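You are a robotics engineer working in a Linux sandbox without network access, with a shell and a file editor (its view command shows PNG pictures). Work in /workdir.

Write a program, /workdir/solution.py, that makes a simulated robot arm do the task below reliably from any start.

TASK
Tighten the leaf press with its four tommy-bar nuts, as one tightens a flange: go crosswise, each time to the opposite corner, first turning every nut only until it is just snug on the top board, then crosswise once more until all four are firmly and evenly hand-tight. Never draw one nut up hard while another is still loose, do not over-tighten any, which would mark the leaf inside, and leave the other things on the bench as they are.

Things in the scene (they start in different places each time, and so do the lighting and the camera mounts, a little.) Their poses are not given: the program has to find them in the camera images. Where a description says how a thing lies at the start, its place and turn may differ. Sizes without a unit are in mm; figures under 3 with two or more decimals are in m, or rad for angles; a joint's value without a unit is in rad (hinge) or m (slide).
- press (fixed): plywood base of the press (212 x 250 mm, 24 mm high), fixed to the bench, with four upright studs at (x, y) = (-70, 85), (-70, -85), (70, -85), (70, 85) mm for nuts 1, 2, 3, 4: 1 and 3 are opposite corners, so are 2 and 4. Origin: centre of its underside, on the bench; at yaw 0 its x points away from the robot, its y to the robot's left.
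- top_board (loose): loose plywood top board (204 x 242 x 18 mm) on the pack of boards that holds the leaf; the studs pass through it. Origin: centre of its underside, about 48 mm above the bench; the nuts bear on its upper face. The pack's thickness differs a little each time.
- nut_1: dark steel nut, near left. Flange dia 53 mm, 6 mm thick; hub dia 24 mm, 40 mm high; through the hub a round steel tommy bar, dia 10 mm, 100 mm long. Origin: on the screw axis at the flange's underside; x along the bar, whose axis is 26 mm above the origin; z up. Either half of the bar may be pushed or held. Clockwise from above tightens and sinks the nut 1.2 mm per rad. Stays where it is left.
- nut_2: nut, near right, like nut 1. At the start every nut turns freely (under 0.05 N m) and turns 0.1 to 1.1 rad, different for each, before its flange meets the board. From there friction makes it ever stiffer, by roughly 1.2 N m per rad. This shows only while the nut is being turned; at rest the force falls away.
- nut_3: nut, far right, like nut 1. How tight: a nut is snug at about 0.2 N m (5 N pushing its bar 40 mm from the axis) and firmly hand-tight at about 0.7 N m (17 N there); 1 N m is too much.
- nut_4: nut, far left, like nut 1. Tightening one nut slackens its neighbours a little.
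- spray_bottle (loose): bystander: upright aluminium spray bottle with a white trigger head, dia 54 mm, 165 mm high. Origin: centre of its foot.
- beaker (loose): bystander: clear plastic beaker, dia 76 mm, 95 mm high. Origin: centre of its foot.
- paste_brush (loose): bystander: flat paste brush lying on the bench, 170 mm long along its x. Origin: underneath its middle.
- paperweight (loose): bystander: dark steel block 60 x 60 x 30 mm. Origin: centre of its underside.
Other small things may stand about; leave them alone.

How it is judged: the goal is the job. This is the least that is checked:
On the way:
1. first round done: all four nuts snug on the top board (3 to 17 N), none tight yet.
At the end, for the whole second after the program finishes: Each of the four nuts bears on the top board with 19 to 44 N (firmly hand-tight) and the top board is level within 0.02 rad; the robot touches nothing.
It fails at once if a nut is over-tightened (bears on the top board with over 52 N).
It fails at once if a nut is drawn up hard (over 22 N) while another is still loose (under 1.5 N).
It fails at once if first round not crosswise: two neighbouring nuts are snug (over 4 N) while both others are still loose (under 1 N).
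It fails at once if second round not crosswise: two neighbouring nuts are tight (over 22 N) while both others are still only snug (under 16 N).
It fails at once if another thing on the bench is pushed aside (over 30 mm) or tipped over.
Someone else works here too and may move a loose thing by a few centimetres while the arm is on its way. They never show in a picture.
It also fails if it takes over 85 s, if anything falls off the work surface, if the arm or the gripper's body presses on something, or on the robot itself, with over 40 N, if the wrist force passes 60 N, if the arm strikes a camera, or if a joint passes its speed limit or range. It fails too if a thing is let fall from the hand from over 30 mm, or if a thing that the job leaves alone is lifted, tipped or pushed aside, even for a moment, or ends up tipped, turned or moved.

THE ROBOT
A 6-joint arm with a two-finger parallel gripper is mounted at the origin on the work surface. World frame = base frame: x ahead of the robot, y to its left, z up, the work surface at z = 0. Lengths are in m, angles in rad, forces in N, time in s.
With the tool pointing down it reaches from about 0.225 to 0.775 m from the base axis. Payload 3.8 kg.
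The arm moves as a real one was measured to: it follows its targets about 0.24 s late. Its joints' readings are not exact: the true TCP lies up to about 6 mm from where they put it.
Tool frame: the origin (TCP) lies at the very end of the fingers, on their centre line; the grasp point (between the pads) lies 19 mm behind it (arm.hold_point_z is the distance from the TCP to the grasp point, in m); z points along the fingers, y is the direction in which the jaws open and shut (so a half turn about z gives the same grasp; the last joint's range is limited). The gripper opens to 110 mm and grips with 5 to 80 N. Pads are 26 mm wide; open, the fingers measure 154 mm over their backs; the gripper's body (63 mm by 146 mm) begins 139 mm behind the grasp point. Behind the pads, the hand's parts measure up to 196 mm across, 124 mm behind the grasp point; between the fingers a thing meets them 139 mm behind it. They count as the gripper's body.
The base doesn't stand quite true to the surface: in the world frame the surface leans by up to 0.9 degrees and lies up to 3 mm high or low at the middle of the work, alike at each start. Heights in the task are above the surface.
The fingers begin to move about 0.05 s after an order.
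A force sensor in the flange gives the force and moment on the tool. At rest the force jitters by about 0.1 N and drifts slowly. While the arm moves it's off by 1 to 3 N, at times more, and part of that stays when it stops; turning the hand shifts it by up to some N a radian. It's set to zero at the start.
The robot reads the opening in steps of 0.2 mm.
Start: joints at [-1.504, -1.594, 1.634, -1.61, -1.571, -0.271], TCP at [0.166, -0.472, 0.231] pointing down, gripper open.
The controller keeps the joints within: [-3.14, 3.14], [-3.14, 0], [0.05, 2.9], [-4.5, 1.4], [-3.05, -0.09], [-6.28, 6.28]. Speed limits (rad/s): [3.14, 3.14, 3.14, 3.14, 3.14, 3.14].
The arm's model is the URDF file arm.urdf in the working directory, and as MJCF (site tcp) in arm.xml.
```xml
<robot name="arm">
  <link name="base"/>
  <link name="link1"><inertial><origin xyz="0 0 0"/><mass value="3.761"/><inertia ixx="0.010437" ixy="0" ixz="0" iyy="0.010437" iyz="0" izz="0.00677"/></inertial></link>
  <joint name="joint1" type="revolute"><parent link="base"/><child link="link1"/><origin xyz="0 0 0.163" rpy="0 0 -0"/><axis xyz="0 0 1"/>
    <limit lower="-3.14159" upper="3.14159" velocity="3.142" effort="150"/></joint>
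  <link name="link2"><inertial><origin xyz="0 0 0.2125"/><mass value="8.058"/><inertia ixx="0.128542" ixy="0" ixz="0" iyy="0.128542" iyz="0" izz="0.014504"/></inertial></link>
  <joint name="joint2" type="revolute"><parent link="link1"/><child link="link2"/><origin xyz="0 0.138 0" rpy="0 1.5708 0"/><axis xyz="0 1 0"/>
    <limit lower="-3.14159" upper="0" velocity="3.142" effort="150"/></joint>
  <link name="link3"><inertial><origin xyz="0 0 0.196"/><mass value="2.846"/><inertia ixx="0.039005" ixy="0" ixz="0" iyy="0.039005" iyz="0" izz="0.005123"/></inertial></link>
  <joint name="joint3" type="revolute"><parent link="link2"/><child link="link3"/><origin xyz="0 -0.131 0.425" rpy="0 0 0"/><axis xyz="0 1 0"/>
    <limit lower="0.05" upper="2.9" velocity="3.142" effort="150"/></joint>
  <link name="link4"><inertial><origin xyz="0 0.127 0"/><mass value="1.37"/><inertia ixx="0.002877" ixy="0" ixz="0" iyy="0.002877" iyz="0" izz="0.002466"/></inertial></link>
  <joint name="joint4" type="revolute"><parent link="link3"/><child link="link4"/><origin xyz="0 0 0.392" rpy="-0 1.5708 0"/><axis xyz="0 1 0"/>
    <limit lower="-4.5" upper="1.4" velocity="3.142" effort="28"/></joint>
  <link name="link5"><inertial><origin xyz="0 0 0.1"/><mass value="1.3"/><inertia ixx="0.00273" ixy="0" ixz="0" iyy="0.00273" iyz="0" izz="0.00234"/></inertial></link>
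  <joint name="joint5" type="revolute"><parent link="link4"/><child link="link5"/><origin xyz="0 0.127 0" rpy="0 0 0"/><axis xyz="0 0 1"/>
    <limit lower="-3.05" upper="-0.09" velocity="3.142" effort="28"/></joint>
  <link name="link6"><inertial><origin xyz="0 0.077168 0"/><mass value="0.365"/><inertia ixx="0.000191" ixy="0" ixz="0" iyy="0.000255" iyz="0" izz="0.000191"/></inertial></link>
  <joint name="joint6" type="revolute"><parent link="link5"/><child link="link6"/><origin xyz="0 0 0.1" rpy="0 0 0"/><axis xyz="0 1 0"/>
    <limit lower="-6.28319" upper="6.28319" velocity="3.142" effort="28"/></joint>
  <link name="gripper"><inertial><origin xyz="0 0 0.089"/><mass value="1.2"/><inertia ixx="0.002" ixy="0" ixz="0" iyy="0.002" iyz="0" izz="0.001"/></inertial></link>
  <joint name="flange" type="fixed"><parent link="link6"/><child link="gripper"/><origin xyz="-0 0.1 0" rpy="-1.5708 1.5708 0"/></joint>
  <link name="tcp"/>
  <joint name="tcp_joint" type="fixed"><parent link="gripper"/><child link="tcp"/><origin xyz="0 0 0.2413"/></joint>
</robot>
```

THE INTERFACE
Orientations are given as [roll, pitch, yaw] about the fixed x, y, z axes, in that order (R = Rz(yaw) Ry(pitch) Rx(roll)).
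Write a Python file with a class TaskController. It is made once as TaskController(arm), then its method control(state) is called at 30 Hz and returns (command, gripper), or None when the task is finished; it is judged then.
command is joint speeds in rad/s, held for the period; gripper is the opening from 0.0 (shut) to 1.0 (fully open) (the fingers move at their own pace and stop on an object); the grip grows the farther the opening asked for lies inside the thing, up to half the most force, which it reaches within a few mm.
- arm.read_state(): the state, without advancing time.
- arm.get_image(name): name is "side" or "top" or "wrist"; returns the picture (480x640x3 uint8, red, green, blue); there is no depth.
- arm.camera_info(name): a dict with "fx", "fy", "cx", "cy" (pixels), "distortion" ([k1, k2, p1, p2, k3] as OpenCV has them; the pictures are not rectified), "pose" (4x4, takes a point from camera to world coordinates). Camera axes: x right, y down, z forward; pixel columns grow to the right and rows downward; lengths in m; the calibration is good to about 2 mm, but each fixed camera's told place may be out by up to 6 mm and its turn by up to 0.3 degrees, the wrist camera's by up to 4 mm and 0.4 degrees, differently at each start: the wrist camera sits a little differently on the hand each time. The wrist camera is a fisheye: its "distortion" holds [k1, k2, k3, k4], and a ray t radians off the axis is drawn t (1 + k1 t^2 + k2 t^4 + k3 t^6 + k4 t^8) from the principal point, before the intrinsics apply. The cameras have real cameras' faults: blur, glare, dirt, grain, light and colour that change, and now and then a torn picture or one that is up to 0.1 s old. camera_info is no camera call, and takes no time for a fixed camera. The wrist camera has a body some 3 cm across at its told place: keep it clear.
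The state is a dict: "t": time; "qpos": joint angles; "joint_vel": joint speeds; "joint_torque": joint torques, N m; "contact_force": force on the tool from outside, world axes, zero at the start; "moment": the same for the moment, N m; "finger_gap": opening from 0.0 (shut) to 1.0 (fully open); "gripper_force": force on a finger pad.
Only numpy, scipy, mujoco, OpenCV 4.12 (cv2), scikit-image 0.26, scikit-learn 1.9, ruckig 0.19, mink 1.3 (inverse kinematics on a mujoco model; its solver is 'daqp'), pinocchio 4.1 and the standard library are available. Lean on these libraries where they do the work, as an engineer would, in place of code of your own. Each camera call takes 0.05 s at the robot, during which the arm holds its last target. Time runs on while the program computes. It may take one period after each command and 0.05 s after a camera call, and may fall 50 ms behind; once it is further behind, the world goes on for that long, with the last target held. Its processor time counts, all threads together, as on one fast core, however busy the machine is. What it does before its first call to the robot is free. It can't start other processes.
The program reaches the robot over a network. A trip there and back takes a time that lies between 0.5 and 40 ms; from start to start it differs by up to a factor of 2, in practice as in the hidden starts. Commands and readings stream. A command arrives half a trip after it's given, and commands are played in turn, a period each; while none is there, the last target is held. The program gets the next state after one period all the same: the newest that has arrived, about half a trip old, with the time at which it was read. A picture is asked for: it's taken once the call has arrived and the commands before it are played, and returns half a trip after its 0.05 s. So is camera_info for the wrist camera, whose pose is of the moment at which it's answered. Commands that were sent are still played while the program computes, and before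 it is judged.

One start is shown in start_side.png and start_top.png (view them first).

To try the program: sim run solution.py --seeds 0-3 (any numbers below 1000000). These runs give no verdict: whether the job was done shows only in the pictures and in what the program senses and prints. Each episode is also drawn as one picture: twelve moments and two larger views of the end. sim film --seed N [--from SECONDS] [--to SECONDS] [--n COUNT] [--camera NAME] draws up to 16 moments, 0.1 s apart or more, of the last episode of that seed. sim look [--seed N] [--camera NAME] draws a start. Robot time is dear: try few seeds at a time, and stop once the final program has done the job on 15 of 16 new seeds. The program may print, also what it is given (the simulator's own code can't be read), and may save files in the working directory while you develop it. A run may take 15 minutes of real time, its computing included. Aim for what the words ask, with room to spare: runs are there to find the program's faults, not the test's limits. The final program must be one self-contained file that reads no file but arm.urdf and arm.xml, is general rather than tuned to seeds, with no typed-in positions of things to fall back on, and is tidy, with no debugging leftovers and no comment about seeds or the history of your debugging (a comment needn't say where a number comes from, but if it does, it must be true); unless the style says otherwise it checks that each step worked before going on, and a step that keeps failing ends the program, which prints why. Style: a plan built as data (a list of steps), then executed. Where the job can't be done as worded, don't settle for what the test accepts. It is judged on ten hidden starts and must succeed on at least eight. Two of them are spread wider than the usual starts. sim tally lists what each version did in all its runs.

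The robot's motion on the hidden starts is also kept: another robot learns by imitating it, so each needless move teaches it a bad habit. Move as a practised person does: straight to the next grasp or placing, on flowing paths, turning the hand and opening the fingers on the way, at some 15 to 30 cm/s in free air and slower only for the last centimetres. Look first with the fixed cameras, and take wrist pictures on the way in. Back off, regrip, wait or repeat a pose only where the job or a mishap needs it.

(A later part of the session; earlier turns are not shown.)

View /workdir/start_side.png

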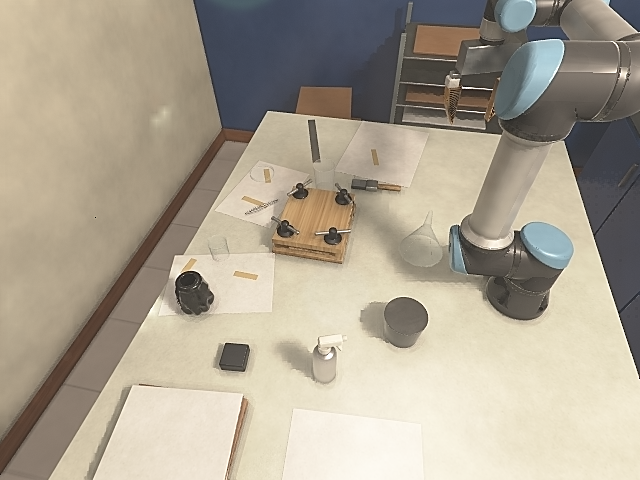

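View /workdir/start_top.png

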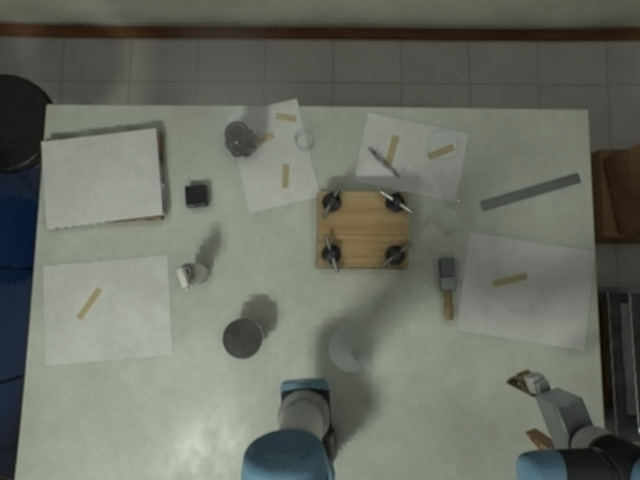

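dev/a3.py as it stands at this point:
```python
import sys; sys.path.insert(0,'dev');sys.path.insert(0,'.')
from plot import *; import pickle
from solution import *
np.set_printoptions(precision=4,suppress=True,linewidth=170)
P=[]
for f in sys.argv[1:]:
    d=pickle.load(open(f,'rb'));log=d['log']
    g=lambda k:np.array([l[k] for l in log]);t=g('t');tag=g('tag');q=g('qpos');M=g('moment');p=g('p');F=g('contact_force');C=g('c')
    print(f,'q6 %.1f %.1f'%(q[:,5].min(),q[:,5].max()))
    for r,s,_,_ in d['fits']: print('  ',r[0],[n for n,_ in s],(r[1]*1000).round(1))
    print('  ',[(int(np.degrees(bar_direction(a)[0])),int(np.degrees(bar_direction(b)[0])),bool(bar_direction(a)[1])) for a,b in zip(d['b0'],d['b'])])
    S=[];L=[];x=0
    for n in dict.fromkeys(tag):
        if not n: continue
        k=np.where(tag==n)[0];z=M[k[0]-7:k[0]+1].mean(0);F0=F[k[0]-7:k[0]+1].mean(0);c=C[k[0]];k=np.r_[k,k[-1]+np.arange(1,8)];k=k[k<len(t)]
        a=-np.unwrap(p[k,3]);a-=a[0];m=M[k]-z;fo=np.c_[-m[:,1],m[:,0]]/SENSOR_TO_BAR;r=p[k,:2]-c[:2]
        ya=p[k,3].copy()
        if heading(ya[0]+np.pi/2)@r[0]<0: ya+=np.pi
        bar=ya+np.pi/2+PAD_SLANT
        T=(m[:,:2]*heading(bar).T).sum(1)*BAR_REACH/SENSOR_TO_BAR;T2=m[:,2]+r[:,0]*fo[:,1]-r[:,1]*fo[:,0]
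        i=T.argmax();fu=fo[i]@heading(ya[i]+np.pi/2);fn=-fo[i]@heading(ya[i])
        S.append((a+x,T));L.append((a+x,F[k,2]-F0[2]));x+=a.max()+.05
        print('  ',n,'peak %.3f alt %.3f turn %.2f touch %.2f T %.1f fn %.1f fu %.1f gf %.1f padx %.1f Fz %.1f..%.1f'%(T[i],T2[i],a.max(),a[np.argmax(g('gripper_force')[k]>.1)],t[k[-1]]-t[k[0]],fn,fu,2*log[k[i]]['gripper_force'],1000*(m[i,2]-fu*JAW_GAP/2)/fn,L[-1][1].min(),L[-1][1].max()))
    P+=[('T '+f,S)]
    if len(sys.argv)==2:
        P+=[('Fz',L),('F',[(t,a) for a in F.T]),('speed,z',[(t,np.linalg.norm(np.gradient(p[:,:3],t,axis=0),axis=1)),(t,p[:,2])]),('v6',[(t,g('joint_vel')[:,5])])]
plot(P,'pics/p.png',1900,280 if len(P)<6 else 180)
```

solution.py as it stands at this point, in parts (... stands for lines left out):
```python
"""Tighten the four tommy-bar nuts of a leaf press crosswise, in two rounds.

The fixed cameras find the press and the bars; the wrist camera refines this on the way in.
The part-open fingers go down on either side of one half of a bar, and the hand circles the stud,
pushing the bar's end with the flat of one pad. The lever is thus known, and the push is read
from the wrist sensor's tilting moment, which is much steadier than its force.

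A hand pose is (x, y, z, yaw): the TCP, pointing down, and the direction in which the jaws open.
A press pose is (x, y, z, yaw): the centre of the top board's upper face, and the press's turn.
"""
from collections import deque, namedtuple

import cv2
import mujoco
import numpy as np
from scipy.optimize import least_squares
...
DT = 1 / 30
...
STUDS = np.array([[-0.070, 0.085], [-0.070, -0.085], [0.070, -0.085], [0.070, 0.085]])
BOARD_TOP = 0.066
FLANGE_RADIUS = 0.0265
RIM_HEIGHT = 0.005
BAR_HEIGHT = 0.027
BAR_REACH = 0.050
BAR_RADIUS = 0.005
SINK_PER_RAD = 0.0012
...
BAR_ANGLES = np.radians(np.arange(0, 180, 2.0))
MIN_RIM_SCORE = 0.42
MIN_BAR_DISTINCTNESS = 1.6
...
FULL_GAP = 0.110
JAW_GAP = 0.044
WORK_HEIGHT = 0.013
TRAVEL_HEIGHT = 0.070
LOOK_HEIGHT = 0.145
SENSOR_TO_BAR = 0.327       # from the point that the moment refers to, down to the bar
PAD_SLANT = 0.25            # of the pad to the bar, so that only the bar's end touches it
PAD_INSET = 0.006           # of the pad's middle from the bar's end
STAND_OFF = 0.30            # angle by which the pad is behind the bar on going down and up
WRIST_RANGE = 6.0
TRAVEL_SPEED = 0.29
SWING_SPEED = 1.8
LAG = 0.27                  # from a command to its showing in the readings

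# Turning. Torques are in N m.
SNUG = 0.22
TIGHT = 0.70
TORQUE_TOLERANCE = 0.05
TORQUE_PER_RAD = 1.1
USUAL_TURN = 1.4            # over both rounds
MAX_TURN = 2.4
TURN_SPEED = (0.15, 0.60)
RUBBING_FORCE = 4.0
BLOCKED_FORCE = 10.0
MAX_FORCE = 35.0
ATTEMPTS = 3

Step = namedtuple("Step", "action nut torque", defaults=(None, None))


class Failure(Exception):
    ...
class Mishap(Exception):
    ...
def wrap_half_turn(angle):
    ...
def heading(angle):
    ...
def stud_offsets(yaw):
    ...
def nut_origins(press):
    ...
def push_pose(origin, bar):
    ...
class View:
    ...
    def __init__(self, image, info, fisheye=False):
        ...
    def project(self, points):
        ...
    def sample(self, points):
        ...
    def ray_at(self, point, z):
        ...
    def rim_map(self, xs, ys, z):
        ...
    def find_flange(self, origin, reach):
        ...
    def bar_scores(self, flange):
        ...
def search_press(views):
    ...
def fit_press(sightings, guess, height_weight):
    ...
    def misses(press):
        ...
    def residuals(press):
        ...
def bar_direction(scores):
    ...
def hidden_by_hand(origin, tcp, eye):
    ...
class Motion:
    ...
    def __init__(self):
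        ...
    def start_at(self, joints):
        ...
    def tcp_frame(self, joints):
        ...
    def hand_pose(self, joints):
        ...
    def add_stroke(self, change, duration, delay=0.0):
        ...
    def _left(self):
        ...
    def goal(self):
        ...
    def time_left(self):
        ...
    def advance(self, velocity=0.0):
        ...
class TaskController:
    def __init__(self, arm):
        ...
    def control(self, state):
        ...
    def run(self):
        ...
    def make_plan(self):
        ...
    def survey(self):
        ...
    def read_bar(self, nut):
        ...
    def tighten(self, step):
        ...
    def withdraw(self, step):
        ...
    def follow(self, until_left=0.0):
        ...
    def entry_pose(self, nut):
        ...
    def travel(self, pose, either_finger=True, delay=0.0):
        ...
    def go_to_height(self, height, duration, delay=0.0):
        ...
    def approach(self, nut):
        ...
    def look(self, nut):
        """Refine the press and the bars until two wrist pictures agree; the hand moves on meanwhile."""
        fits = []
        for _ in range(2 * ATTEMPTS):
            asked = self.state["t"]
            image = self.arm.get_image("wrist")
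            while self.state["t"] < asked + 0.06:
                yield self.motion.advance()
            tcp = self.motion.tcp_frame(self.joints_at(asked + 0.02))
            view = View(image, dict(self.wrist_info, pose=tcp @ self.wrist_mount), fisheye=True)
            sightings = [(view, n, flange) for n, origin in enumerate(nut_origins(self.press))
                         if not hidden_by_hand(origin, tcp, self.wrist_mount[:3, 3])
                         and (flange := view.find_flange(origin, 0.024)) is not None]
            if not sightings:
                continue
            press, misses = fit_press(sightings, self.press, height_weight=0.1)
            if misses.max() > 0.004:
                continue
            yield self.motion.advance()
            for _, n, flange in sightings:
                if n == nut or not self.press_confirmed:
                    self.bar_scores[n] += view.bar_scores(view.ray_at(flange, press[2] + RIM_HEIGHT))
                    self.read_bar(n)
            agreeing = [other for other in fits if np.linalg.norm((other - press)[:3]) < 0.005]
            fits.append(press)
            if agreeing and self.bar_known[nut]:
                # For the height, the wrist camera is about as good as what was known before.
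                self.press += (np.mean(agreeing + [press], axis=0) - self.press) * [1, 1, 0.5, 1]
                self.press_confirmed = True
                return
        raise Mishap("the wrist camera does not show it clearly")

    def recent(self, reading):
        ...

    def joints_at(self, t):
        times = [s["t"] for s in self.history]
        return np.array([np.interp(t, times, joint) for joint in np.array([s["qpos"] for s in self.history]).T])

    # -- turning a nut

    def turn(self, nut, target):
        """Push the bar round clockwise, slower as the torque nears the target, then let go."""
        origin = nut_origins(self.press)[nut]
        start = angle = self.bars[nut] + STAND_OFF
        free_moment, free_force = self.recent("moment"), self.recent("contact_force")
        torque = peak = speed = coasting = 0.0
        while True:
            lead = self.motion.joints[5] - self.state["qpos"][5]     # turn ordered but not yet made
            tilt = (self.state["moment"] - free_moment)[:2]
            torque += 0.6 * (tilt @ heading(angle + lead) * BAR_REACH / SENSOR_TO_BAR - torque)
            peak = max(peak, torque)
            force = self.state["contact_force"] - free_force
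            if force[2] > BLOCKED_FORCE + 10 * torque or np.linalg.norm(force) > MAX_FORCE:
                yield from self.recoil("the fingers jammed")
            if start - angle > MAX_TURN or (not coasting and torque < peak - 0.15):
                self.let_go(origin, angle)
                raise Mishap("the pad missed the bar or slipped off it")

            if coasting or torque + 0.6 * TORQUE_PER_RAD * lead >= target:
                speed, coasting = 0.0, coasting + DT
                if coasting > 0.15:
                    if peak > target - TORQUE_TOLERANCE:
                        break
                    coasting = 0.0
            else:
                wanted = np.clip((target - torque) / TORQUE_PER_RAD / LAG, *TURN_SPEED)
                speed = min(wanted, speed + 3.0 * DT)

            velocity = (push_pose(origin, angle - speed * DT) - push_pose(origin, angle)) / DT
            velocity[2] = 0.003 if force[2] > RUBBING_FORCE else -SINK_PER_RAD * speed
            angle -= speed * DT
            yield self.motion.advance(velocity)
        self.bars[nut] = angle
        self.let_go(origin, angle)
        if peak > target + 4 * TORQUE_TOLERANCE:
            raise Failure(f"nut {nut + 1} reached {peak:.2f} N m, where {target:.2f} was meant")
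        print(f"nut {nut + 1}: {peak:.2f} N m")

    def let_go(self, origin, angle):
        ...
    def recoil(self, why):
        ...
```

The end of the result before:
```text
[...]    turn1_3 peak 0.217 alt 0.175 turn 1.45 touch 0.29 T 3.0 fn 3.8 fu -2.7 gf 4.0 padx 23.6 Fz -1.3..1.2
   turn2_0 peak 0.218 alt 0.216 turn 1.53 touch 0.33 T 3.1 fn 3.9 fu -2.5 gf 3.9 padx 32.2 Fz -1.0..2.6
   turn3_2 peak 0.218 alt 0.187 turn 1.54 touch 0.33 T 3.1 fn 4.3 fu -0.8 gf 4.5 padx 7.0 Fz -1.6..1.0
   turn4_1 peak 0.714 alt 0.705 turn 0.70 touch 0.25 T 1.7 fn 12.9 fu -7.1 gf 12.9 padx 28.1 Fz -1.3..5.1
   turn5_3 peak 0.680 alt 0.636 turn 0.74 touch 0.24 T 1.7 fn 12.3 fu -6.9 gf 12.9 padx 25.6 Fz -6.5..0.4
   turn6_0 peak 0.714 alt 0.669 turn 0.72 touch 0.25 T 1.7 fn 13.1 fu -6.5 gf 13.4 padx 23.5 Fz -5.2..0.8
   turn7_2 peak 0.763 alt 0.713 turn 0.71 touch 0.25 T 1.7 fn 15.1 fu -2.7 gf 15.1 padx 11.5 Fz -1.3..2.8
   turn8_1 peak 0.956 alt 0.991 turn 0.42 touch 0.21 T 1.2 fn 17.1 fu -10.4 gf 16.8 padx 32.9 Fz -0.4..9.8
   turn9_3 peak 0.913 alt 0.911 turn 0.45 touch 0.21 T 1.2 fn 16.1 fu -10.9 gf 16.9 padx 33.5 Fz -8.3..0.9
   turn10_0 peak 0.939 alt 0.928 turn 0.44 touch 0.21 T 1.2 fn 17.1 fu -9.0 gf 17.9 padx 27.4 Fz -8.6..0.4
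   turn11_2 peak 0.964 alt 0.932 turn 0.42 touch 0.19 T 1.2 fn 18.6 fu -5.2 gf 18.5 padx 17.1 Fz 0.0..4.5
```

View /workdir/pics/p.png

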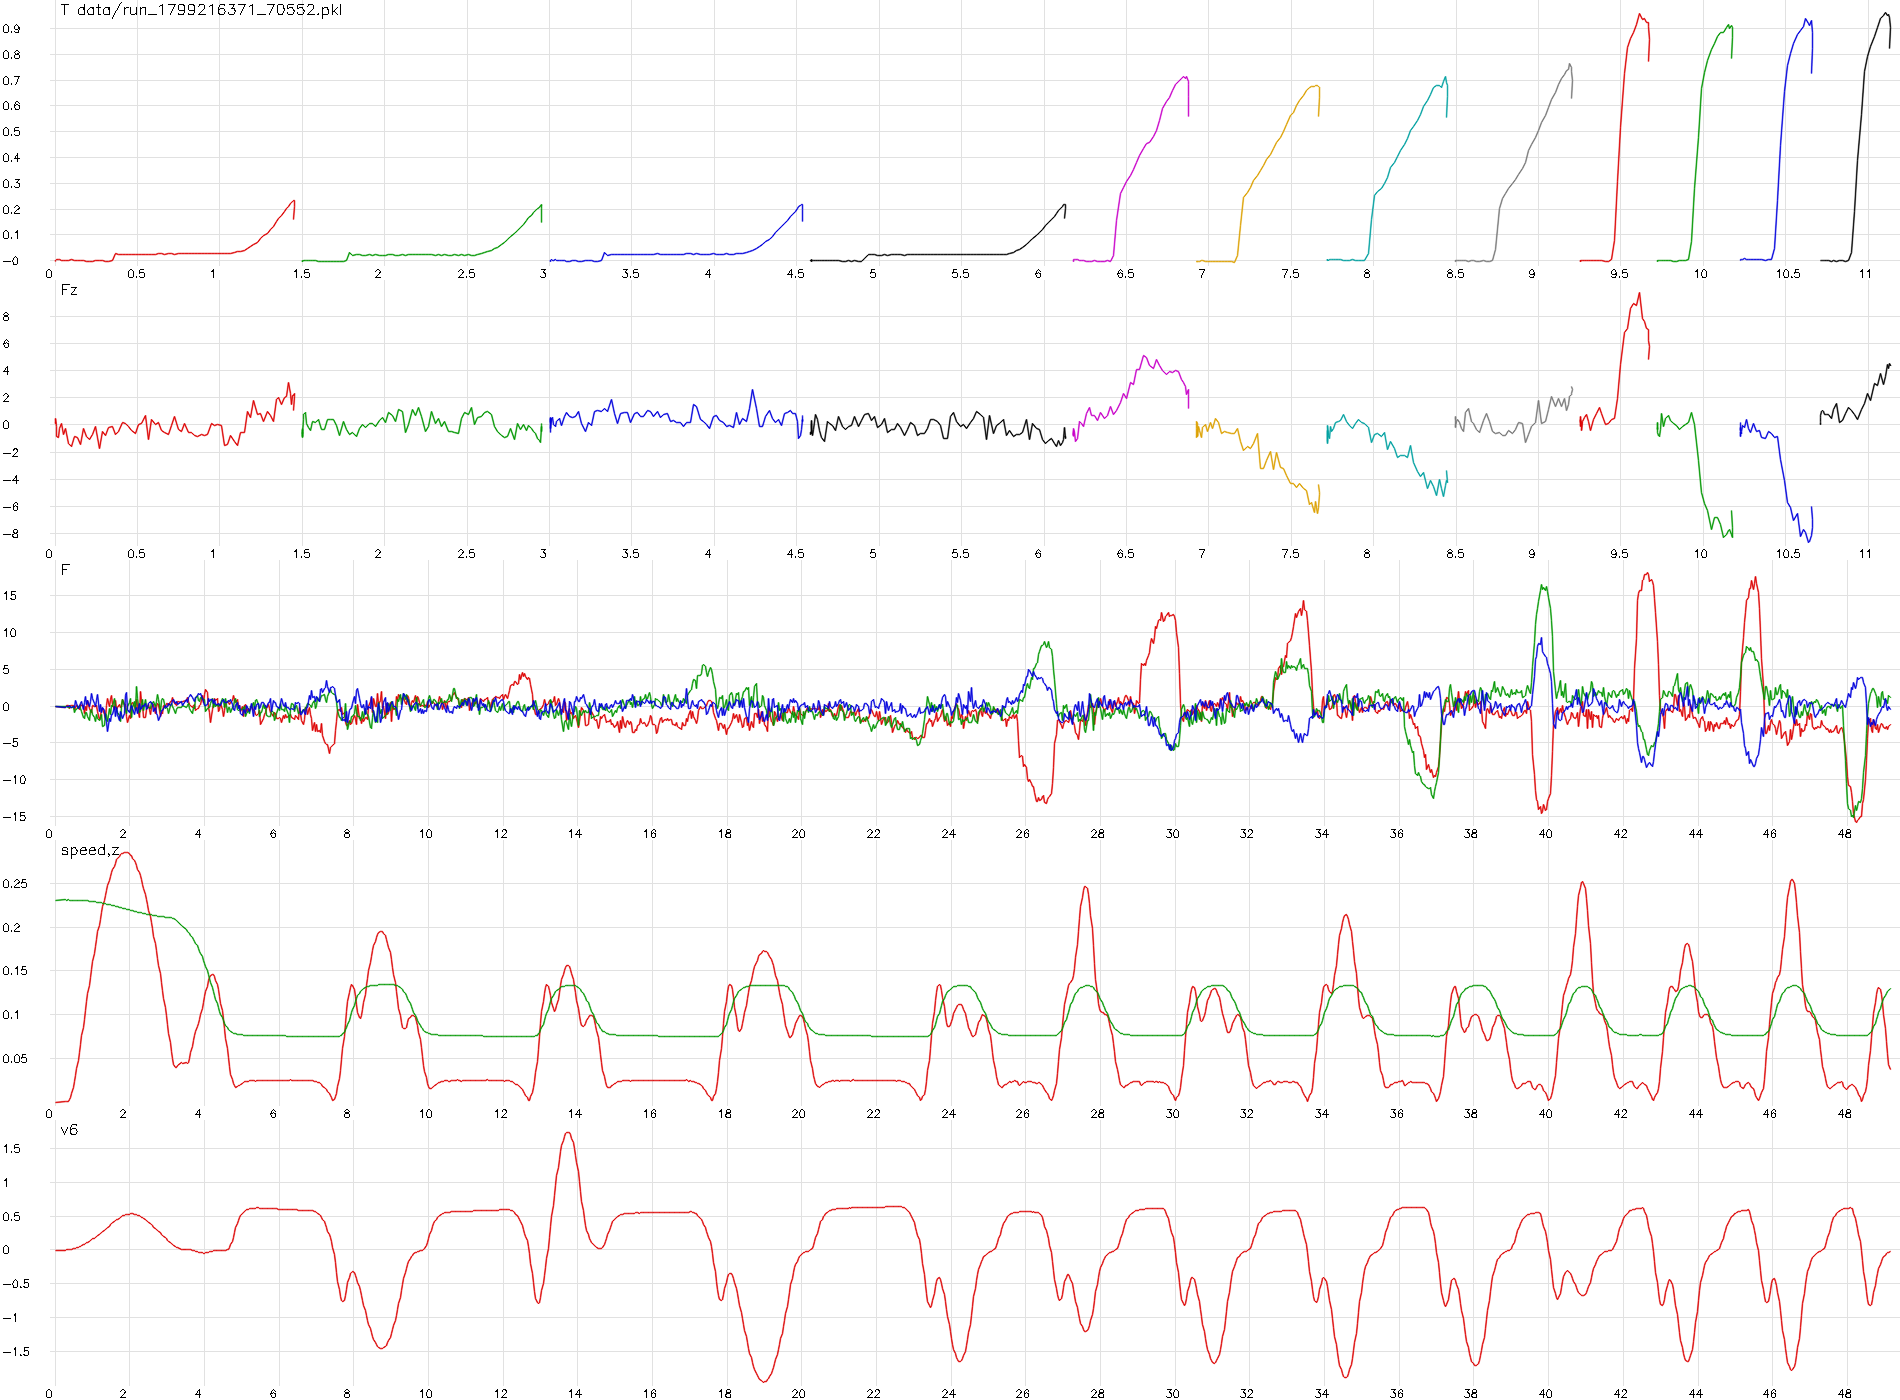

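```bash
cd /workdir; mkdir -p data/old; mv data/run* data/old; sh dev/mk 0; sim run dev/logged.py --seeds 5-8 | grep -v "N m$"; python dev/a3.py data/run*
```

View /workdir/pics/p.png

```text
seed 5: ran (37.83 s, 0.14 s of it while the program computed)
  peaks (forces smoothed over 0.04 s; joint_speed as a share of its limit): {'wrist_N': 19.67, 'joint_speed': 0.63}
  printed:
    data/run_1799216525_72789.pkl
    All four nuts are hand-tight.
seed 6: ran (36.24 s, 0.12 s of it while the program computed)
  peaks (forces smoothed over 0.04 s; joint_speed as a share of its limit): {'wrist_N': 15.49, 'joint_speed': 0.6}
  printed:
    data/run_1799216525_73047.pkl
    All four nuts are hand-tight.
seed 7: ran (35.46 s, 0.14 s of it while the program computed)
  peaks (forces smoothed over 0.04 s; joint_speed as a share of its limit): {'wrist_N': 15.7, 'joint_speed': 0.65}
  printed:
    data/run_1799216525_77612.pkl
    All four nuts are hand-tight.
seed 8: ran (38.73 s, 0.15 s of it while the program computed)
  peaks (forces smoothed over 0.04 s; joint_speed as a share of its limit): {'wrist_N': 15.14, 'joint_speed': 0.59}
  printed:
    data/run_1799216525_81695.pkl
    All four nuts are hand-tight.
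seed 5 drawn, picture: /workdir/pics/film_19_5.png
seed 6 drawn, picture: /workdir/pics/film_19_6.png
seed 7 drawn, picture: /workdir/pics/film_19_7.png
seed 8 drawn, picture: /workdir/pics/film_19_8.png
4 run
data/run_1799216525_72789.pkl q6 -0.4 4.0
   [ 0.5217  0.0061  0.0653 -0.0275] [0, 1, 2, 3, 0, 1, 2, 3] [0.7 1.  0.5 0.7 1.3 1.6 1.4 0.4]
   [ 0.5217  0.0061  0.0652 -0.0273] [1, 2, 3] [0.4 0.5 0.3]
   [ 0.5216  0.0061  0.0641 -0.0276] [1, 2, 3] [0.4 0.5 0.3]
   [(20, 20, True), (118, 116, True), (52, 52, True), (156, 156, False)]
   turn0_1 peak 0.238 alt 0.289 turn 1.11 touch 0.31 T 2.4 fn 4.1 fu -3.1 gf 4.5 padx 49.9 Fz -2.4..1.4
   turn1_3 peak 0.214 alt 0.290 turn 1.41 touch 0.36 T 3.0 fn 3.8 fu -2.6 gf 3.4 padx 54.0 Fz -1.7..0.6
   turn2_0 peak 0.219 alt 0.058 turn 1.43 touch 0.23 T 2.9 fn 3.7 fu -3.0 gf 4.1 padx -3.8 Fz -1.6..0.9
   turn3_2 peak 0.245 alt 0.087 turn 1.24 touch 0.46 T 2.7 fn 6.0 fu 3.9 gf 5.7 padx -44.1 Fz -1.9..1.6
   turn4_1 peak 0.710 alt 0.712 turn 0.66 touch 0.25 T 1.6 fn 12.2 fu -9.8 gf 12.4 padx 38.8 Fz -1.0..5.3
   turn5_3 peak 0.698 alt 0.600 turn 0.77 touch 0.25 T 1.8 fn 13.4 fu -4.1 gf 13.5 padx 11.6 Fz -5.1..1.1
   turn6_0 peak 0.682 alt 0.672 turn 0.76 touch 0.25 T 1.8 fn 11.7 fu -9.2 gf 11.7 padx 37.6 Fz -3.4..0.6
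   turn7_2 peak 0.828 alt 0.812 turn 0.71 touch 0.25 T 1.7 fn 18.5 fu 5.6 gf 18.4 padx -4.8 Fz -2.0..4.6
data/run_1799216525_73047.pkl q6 -0.8 3.5
   [ 0.5649 -0.0241  0.0675  0.2652] [0, 1, 2, 3, 0, 1, 2, 3] [1.7 2.  0.3 3.1 4.2 0.9 3.2 2.5]
   [ 0.5651 -0.0241  0.0689  0.2654] [1, 2, 3] [0.2 0.3 0.1]
   [ 0.5647 -0.0241  0.0693  0.265 ] [1, 2, 3] [0.2 0.3 0.1]
   [(44, 44, True), (132, 132, True), (70, 70, True), (158, 168, True)]
   turn0_1 peak 0.232 alt 0.190 turn 0.99 touch 0.31 T 2.2 fn 4.2 fu -2.5 gf 4.2 padx 20.4 Fz -1.5..1.7
   turn1_3 peak 0.222 alt 0.106 turn 1.12 touch 0.29 T 2.4 fn 3.9 fu -2.6 gf 3.9 padx 3.3 Fz -1.1..1.0
   turn2_0 peak 0.231 alt 0.344 turn 1.39 touch 0.27 T 2.9 fn 3.9 fu -3.4 gf 4.2 padx 70.7 Fz -1.7..1.3
   turn3_2 peak 0.231 alt 0.302 turn 1.11 touch 0.38 T 2.4 fn 5.2 fu 1.7 gf 5.0 padx 8.0 Fz -1.7..1.2
   turn4_1 peak 0.709 alt 0.757 turn 0.65 touch 0.25 T 1.6 fn 12.6 fu -7.9 gf 12.6 padx 35.8 Fz -1.5..6.4
   turn5_3 peak 0.716 alt 0.644 turn 0.76 touch 0.25 T 1.8 fn 13.3 fu -5.7 gf 13.5 padx 18.8 Fz -5.6..0.1
   turn6_0 peak 0.718 alt 0.639 turn 0.72 touch 0.25 T 1.7 fn 12.8 fu -7.9 gf 12.7 padx 25.5 Fz -1.3..2.4
   turn7_2 peak 0.734 alt 0.600 turn 0.74 touch 0.25 T 1.7 fn 14.5 fu -2.4 gf 14.9 padx 4.5 Fz -3.4..-0.5
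data/run_1799216525_77612.pkl q6 -3.9 1.4
   [0.4948 0.0474 0.0649 0.0883] [0, 1, 2, 3, 0, 1, 2, 3] [3.1 1.9 2.3 2.7 3.2 2.9 2.3 2.3]
   [0.4947 0.0475 0.0644 0.0883] [1, 2, 3] [0.1 0.2 0.2]
   [0.4948 0.0473 0.064  0.0884] [1, 2, 3] [0.2 0.3 0.2]
   [(32, 32, True), (128, 128, True), (59, 58, True), (156, 156, True)]
   turn0_1 peak 0.230 alt 0.246 turn 0.89 touch 0.33 T 2.0 fn 3.9 fu -3.3 gf 4.0 padx 44.2 Fz -0.8..2.6
   turn1_3 peak 0.224 alt 0.211 turn 0.95 touch 0.36 T 2.1 fn 4.3 fu -1.1 gf 4.4 padx 14.3 Fz -0.8..1.3
   turn2_0 peak 0.226 alt 0.237 turn 1.19 touch 0.31 T 2.6 fn 4.0 fu -2.8 gf 3.8 padx 37.7 Fz -1.8..2.6
   turn3_2 peak 0.220 alt 0.223 turn 0.89 touch 0.38 T 2.0 fn 4.4 fu -0.4 gf 4.8 padx 11.2 Fz -3.2..0.6
   turn4_1 peak 0.716 alt 0.732 turn 0.72 touch 0.25 T 1.7 fn 12.2 fu -10.2 gf 12.2 padx 41.4 Fz -1.6..5.1
   turn5_3 peak 0.718 alt 0.654 turn 0.73 touch 0.25 T 1.7 fn 13.8 fu -4.1 gf 14.3 padx 14.4 Fz -5.8..1.1
   turn6_0 peak 0.717 alt 0.642 turn 0.74 touch 0.25 T 1.7 fn 13.4 fu -5.7 gf 13.5 padx 18.4 Fz -1.1..1.7
   turn7_2 peak 0.736 alt 0.725 turn 0.71 touch 0.25 T 1.7 fn 13.9 fu -5.1 gf 14.3 padx 20.8 Fz -3.5..1.0
data/run_1799216525_81695.pkl q6 -0.7 3.5
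   [0.5547 0.1389 0.0665 0.6302] [0, 1, 2, 3, 0, 1, 2, 3] [2.7 2.5 3.1 2.4 3.7 1.7 2.8 2.9]
   [0.5549 0.139  0.0667 0.6285] [1, 2, 3] [0.3 0.4 0.3]
   [0.5546 0.1388 0.0667 0.6318] [1, 2, 3] [0.2 0.4 0.3]
   [(59, 59, True), (170, 170, True), (92, 94, True), (16, 14, True)]
   turn0_1 peak 0.224 alt 0.138 turn 1.42 touch 0.33 T 2.9 fn 3.9 fu -3.0 gf 3.9 padx 14.9 Fz -2.1..1.6
   turn1_3 peak 0.233 alt 0.160 turn 1.38 touch 0.27 T 2.9 fn 4.5 fu -1.3 gf 4.5 padx 2.6 Fz -1.5..1.3
   turn2_0 peak 0.227 alt 0.179 turn 1.46 touch 0.27 T 3.0 fn 4.1 fu -2.5 gf 4.0 padx 18.9 Fz -1.6..2.9
   turn3_2 peak 0.226 alt 0.117 turn 1.30 touch 0.43 T 2.7 fn 5.1 fu 1.5 gf 5.2 padx -26.1 Fz -2.2..0.4
   turn4_1 peak 0.669 alt 0.624 turn 0.68 touch 0.25 T 1.6 fn 11.6 fu -8.5 gf 11.6 padx 32.0 Fz -1.4..6.2
   turn5_3 peak 0.726 alt 0.606 turn 0.73 touch 0.25 T 1.7 fn 14.0 fu -4.0 gf 14.3 padx 9.8 Fz -5.5..0.8
   turn6_0 peak 0.726 alt 0.641 turn 0.73 touch 0.25 T 1.7 fn 13.8 fu -4.6 gf 13.8 padx 14.3 Fz -1.5..1.6
   turn7_2 peak 0.753 alt 0.739 turn 0.74 touch 0.25 T 1.7 fn 14.7 fu -3.1 gf 14.9 padx 14.8 Fz -3.4..1.4
```

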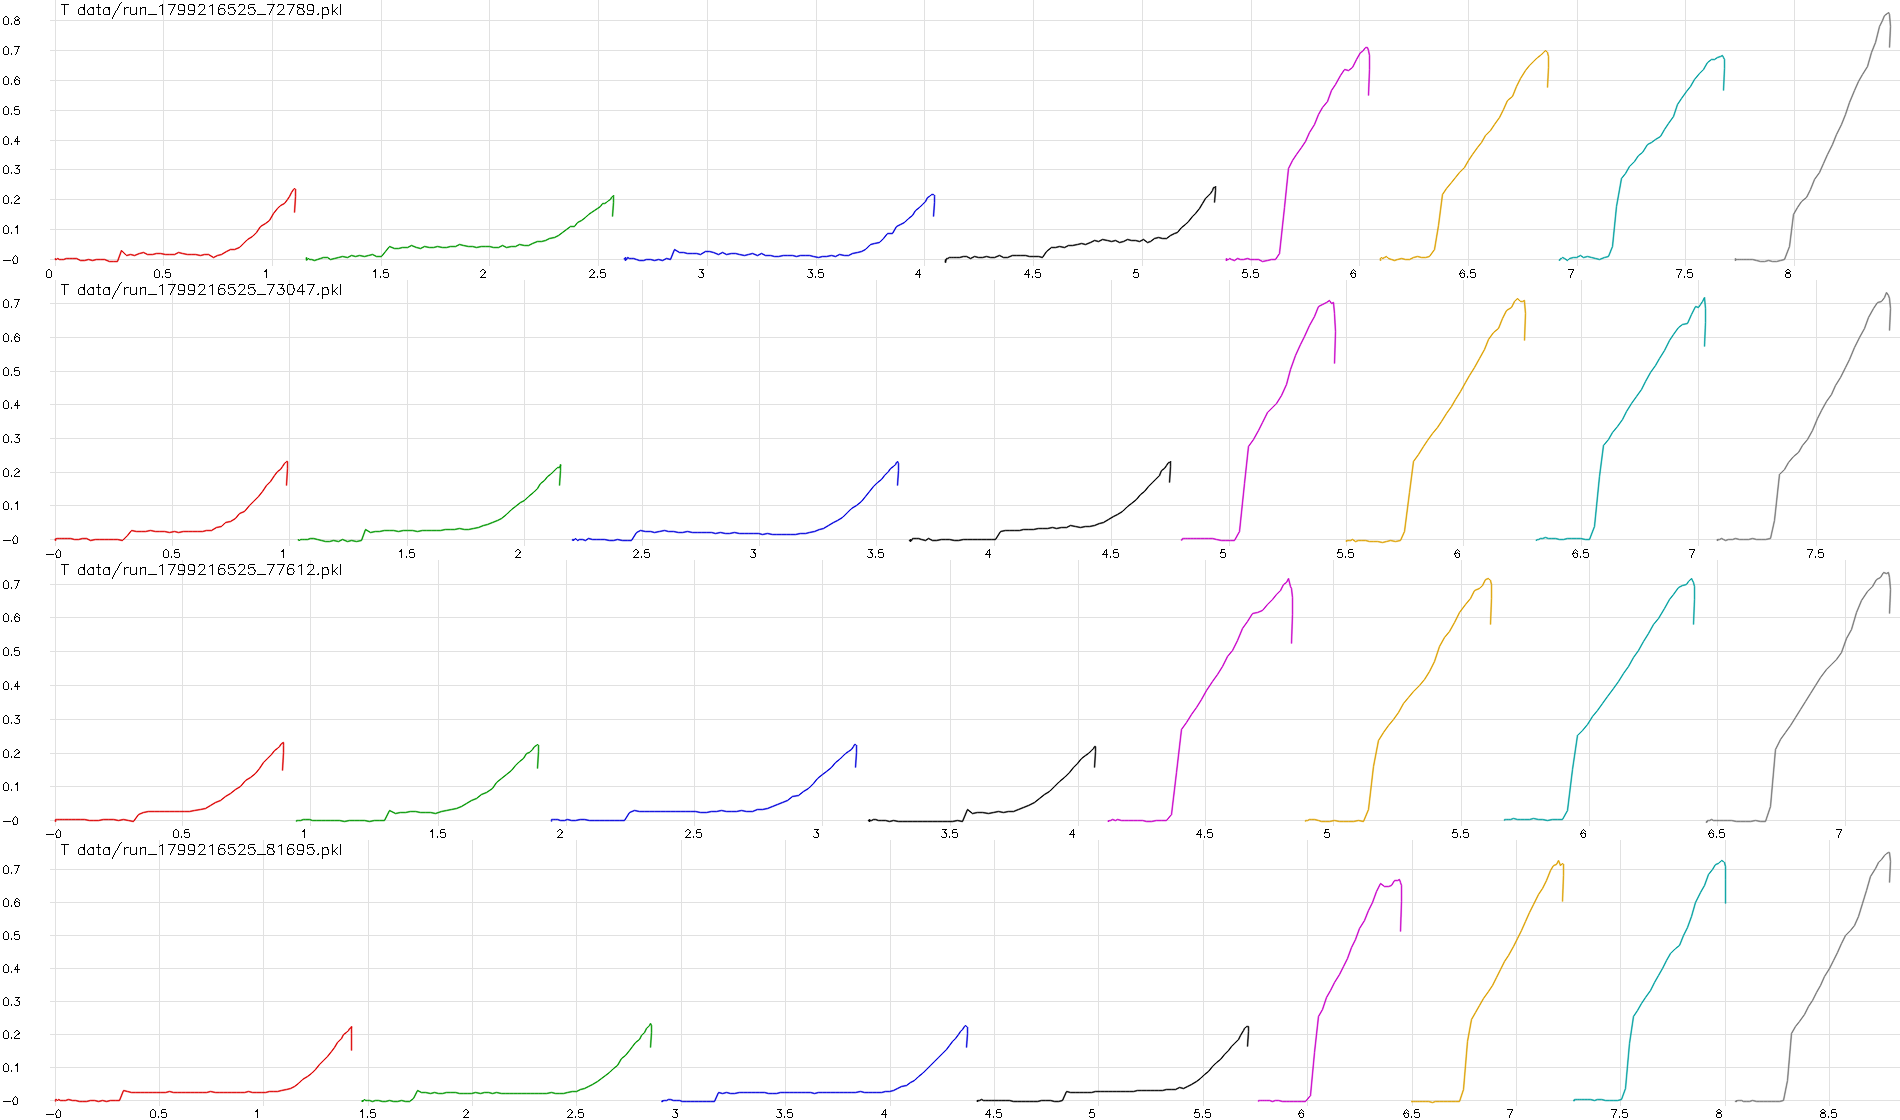

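```bash
cd /workdir; python - <<'E'
s=open('solution.py').read()
def rep(a,b):
    global s
    assert s.count(a)==1,a
    s=s.replace(a,b)
rep('''The lever is thus known, and the push is read
from the wrist sensor's tilting moment, which is much steadier than its force.''','''The lever is thus known; the push is read from
the pad and from the wrist sensor's tilting moment, which is much steadier than its force.''')
rep('''            tilt = (self.state["moment"] - free_moment)[:2]
            torque += 0.6 * (tilt @ heading(angle + lead) * BAR_REACH / SENSOR_TO_BAR - torque)
''','''            torque += 0.6 * (self.nut_torque(angle + lead, free_moment) - torque)
''')
rep('''    def turn(self''','''    def nut_torque(self, bar, free_moment):
        """Clockwise torque that the pad puts on a bar pointing along angle bar."""
        tilt = self.state["moment"] - free_moment
        push = np.array([tilt[1], -tilt[0]]) / SENSOR_TO_BAR
        # The wrist sensor drifts as the hand turns; the pads' reading, the mean of both, corrects it.
        normal = heading(bar - PAD_SLANT - np.pi / 2)
        push += normal * np.clip(2 * self.state["gripper_force"] - push @ normal, -MAX_DRIFT, MAX_DRIFT)
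        return BAR_REACH * push @ heading(bar - np.pi / 2) + BAR_RADIUS * push @ heading(bar)

    def turn(self''')
rep("wanted = np.clip((target - torque) / TORQUE_PER_RAD / LAG, *TURN_SPEED)","wanted = np.clip(TURN_SPEED[1] * 2 * (1 - torque / target), *TURN_SPEED)")
rep("LAG = 0.27                  # from a command to its showing in the readings\n","")
rep("TORQUE_PER_RAD = 1.1","COASTING_TORQUE = 0.7       # gained per rad that the arm has yet to turn")
rep("0.6 * TORQUE_PER_RAD * lead","COASTING_TORQUE * lead")
rep("RUBBING_FORCE = 4.0\n","MAX_DRIFT = 2.0\nRUBBING_FORCE = 4.0\n")
rep("Torques are in N m.","Torques are in N m, forces in N.")
rep('''            if misses.max() > 0.004:
                continue
''','''            if misses.max() > 0.004 and len(sightings) > 2:
                del sightings[misses.argmax()]
                press, misses = fit_press(sightings, self.press, height_weight=0.1)
            if misses.max() > 0.004:
                continue
''')
rep("self.press += (np.mean","self.press = self.press + (np.mean")
rep('''            velocity = (push_pose''','''            # Follow the sinking nut, but rise a little if the fingertips press on anything.
            velocity = (push_pose''')
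open('solution.py','w').write(s)
a=open('dev/a3.py').read()
a=a.replace("        i=T.argmax();","        nn=heading(ya).T;pu=-fo;pu=pu+nn*np.clip(2*g('gripper_force')[k]-(pu*nn).sum(1),-2,2)[:,None];T=(pu*(.05*heading(bar-np.pi/2)+.005*heading(bar)).T).sum(1)\n        i=T.argmax();")
a=a.replace("bool(bar_direction(a)[1])","ds(a),ds(b)").replace("P=[]\n","""P=[]
def ds(s):
    s=s-np.median(s);return round(float(s.max()/s[np.abs(wrap_half_turn(BAR_ANGLES-BAR_ANGLES[s.argmax()]))>.35].max()),1)
""",1)
a=a[:a.index("        print('  ',n,")]+"        R.append('%.2f/%.2f/%.2f'%(T[i],a[np.argmax(g('gripper_force')[k]>.1)],a.max()))\n    print('   ',*R)\n"+a[a.index("    P+=[('T '"):]
a=a.replace("S=[];L=[]","R=[];S=[];L=[]")
open('dev/a3.py','w').write(a)
E
mv data/run* data/old; sh dev/mk 0; sim run dev/logged.py --seeds 5,20,21,22 | grep -v "N m$"; python dev/a3.py data/run*
```

View /workdir/pics/p.png

```text
seed 5: ran (38.29 s, 0.14 s of it while the program computed)
  peaks (forces smoothed over 0.04 s; joint_speed as a share of its limit): {'wrist_N': 18.24, 'joint_speed': 0.64}
  printed:
    data/run_1799216700_35981.pkl
    All four nuts are hand-tight.
seed 20: ran (40.82 s, 0.13 s of it while the program computed)
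  peaks (forces smoothed over 0.04 s; joint_speed as a share of its limit): {'wrist_N': 14.86, 'joint_speed': 0.6}
  printed:
    data/run_1799216701_48611.pkl
    All four nuts are hand-tight.
seed 21: ran (38.58 s, 0.11 s of it while the program computed)
  peaks (forces smoothed over 0.04 s; joint_speed as a share of its limit): {'wrist_N': 15.21, 'joint_speed': 0.64}
  printed:
    data/run_1799216701_23568.pkl
    All four nuts are hand-tight.
seed 22: ran (36.75 s, 0.13 s of it while the program computed)
  peaks (forces smoothed over 0.04 s; joint_speed as a share of its limit): {'wrist_N': 14.81, 'joint_speed': 0.61}
  printed:
    data/run_1799216701_7402.pkl
    All four nuts are hand-tight.
seed 5 drawn, picture: /workdir/pics/film_23_5.png
seed 20 drawn, picture: /workdir/pics/film_23_20.png
seed 21 drawn, picture: /workdir/pics/film_23_21.png
seed 22 drawn, picture: /workdir/pics/film_23_22.png
4 run
data/run_1799216700_35981.pkl q6 -0.3 4.0
   [ 0.5157  0.0158  0.0659 -0.02  ] [0, 1, 2, 3, 0, 1, 2, 3] [0.7 1.  0.5 0.7 1.3 1.6 1.4 0.4]
   [ 0.5217  0.0061  0.0652 -0.0273] [1, 2, 3] [0.4 0.5 0.3]
   [ 0.5216  0.0061  0.0641 -0.0276] [1, 2, 3] [0.4 0.5 0.3]
   [(20, 20, 4.8, 4.8), (118, 116, 2.3, 3.0), (52, 52, 5.4, 8.4), (156, 156, 1.6, 1.7)]
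    0.24/0.31/1.08 0.20/0.36/1.40 0.21/0.23/1.39 0.25/0.46/1.28 0.70/0.25/0.65 0.70/0.25/0.77 0.71/0.25/0.80 0.74/0.23/0.66
data/run_1799216701_23568.pkl q6 -0.3 3.7
   [ 0.5991 -0.0023  0.0662 -0.6568] [0, 1, 2, 3, 0, 1, 2, 3] [7.7 5.8 6.3 7.8 7.5 5.8 6.6 7.6]
   [ 0.6031 -0.0149  0.0574 -0.6651] [1, 2, 3] [1.2 1.7 1.1]
   [ 0.6029 -0.0148  0.0581 -0.664 ] [1, 2, 3] [1.  1.4 1. ]
   [(152, 152, 3.1, 3.1), (96, 96, 2.7, 3.7), (8, 16, 1.4, 4.5), (116, 118, 4.9, 2.7)]
    0.24/0.31/1.38 0.23/0.38/1.40 0.21/0.33/1.24 0.23/0.41/1.23 0.71/0.25/0.69 0.72/0.23/0.71 0.70/0.24/0.75 0.72/0.23/0.64
data/run_1799216701_48611.pkl q6 -0.4 3.9
   [0.5838 0.0367 0.066  0.2671] [0, 1, 2, 3, 0, 1, 2, 3] [1.7 2.6 1.  1.7 6.4 3.2 4.9 3.9]
   [0.5894 0.039  0.0678 0.2354] [0, 1, 2, 3] [5.6 3.  0.3 2.9]
   [0.5878 0.0372 0.0692 0.2536] [1, 2, 3] [0.4 0.4 0.3]
   [0.5877 0.0369 0.0692 0.2545] [1, 2, 3] [0.4 0.5 0.4]
   [(40, 40, 2.2, 2.2), (152, 152, 4.3, 4.2), (84, 84, 2.7, 3.3), (168, 166, 4.2, 2.6)]
    0.23/0.35/1.66 0.22/0.31/1.46 0.23/0.33/1.69 0.22/0.37/1.68 0.70/0.25/0.70 0.71/0.24/0.72 0.71/0.25/0.72 0.70/0.23/0.69
data/run_1799216701_7402.pkl q6 -0.7 2.8
   [ 0.5885 -0.0574  0.066  -0.0811] [0, 1, 2, 3, 0, 1, 2, 3] [1.  0.4 1.7 1.4 3.2 0.6 1.4 1.4]
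   [ 0.5943 -0.0609  0.0604 -0.0886] [1, 2, 3] [0.6 0.9 0.6]
   [ 0.5943 -0.061   0.0606 -0.0905] [1, 2, 3] [0.5 0.7 0.5]
   [(12, 12, 3.6, 3.6), (126, 126, 3.8, 5.5), (56, 64, 3.5, 3.0), (148, 148, 2.3, 3.5)]
    0.24/0.33/1.10 0.21/0.33/1.02 0.23/0.25/1.06 0.22/0.43/1.25 0.71/0.25/0.68 0.70/0.25/0.75 0.71/0.23/0.74 0.71/0.23/0.70
```

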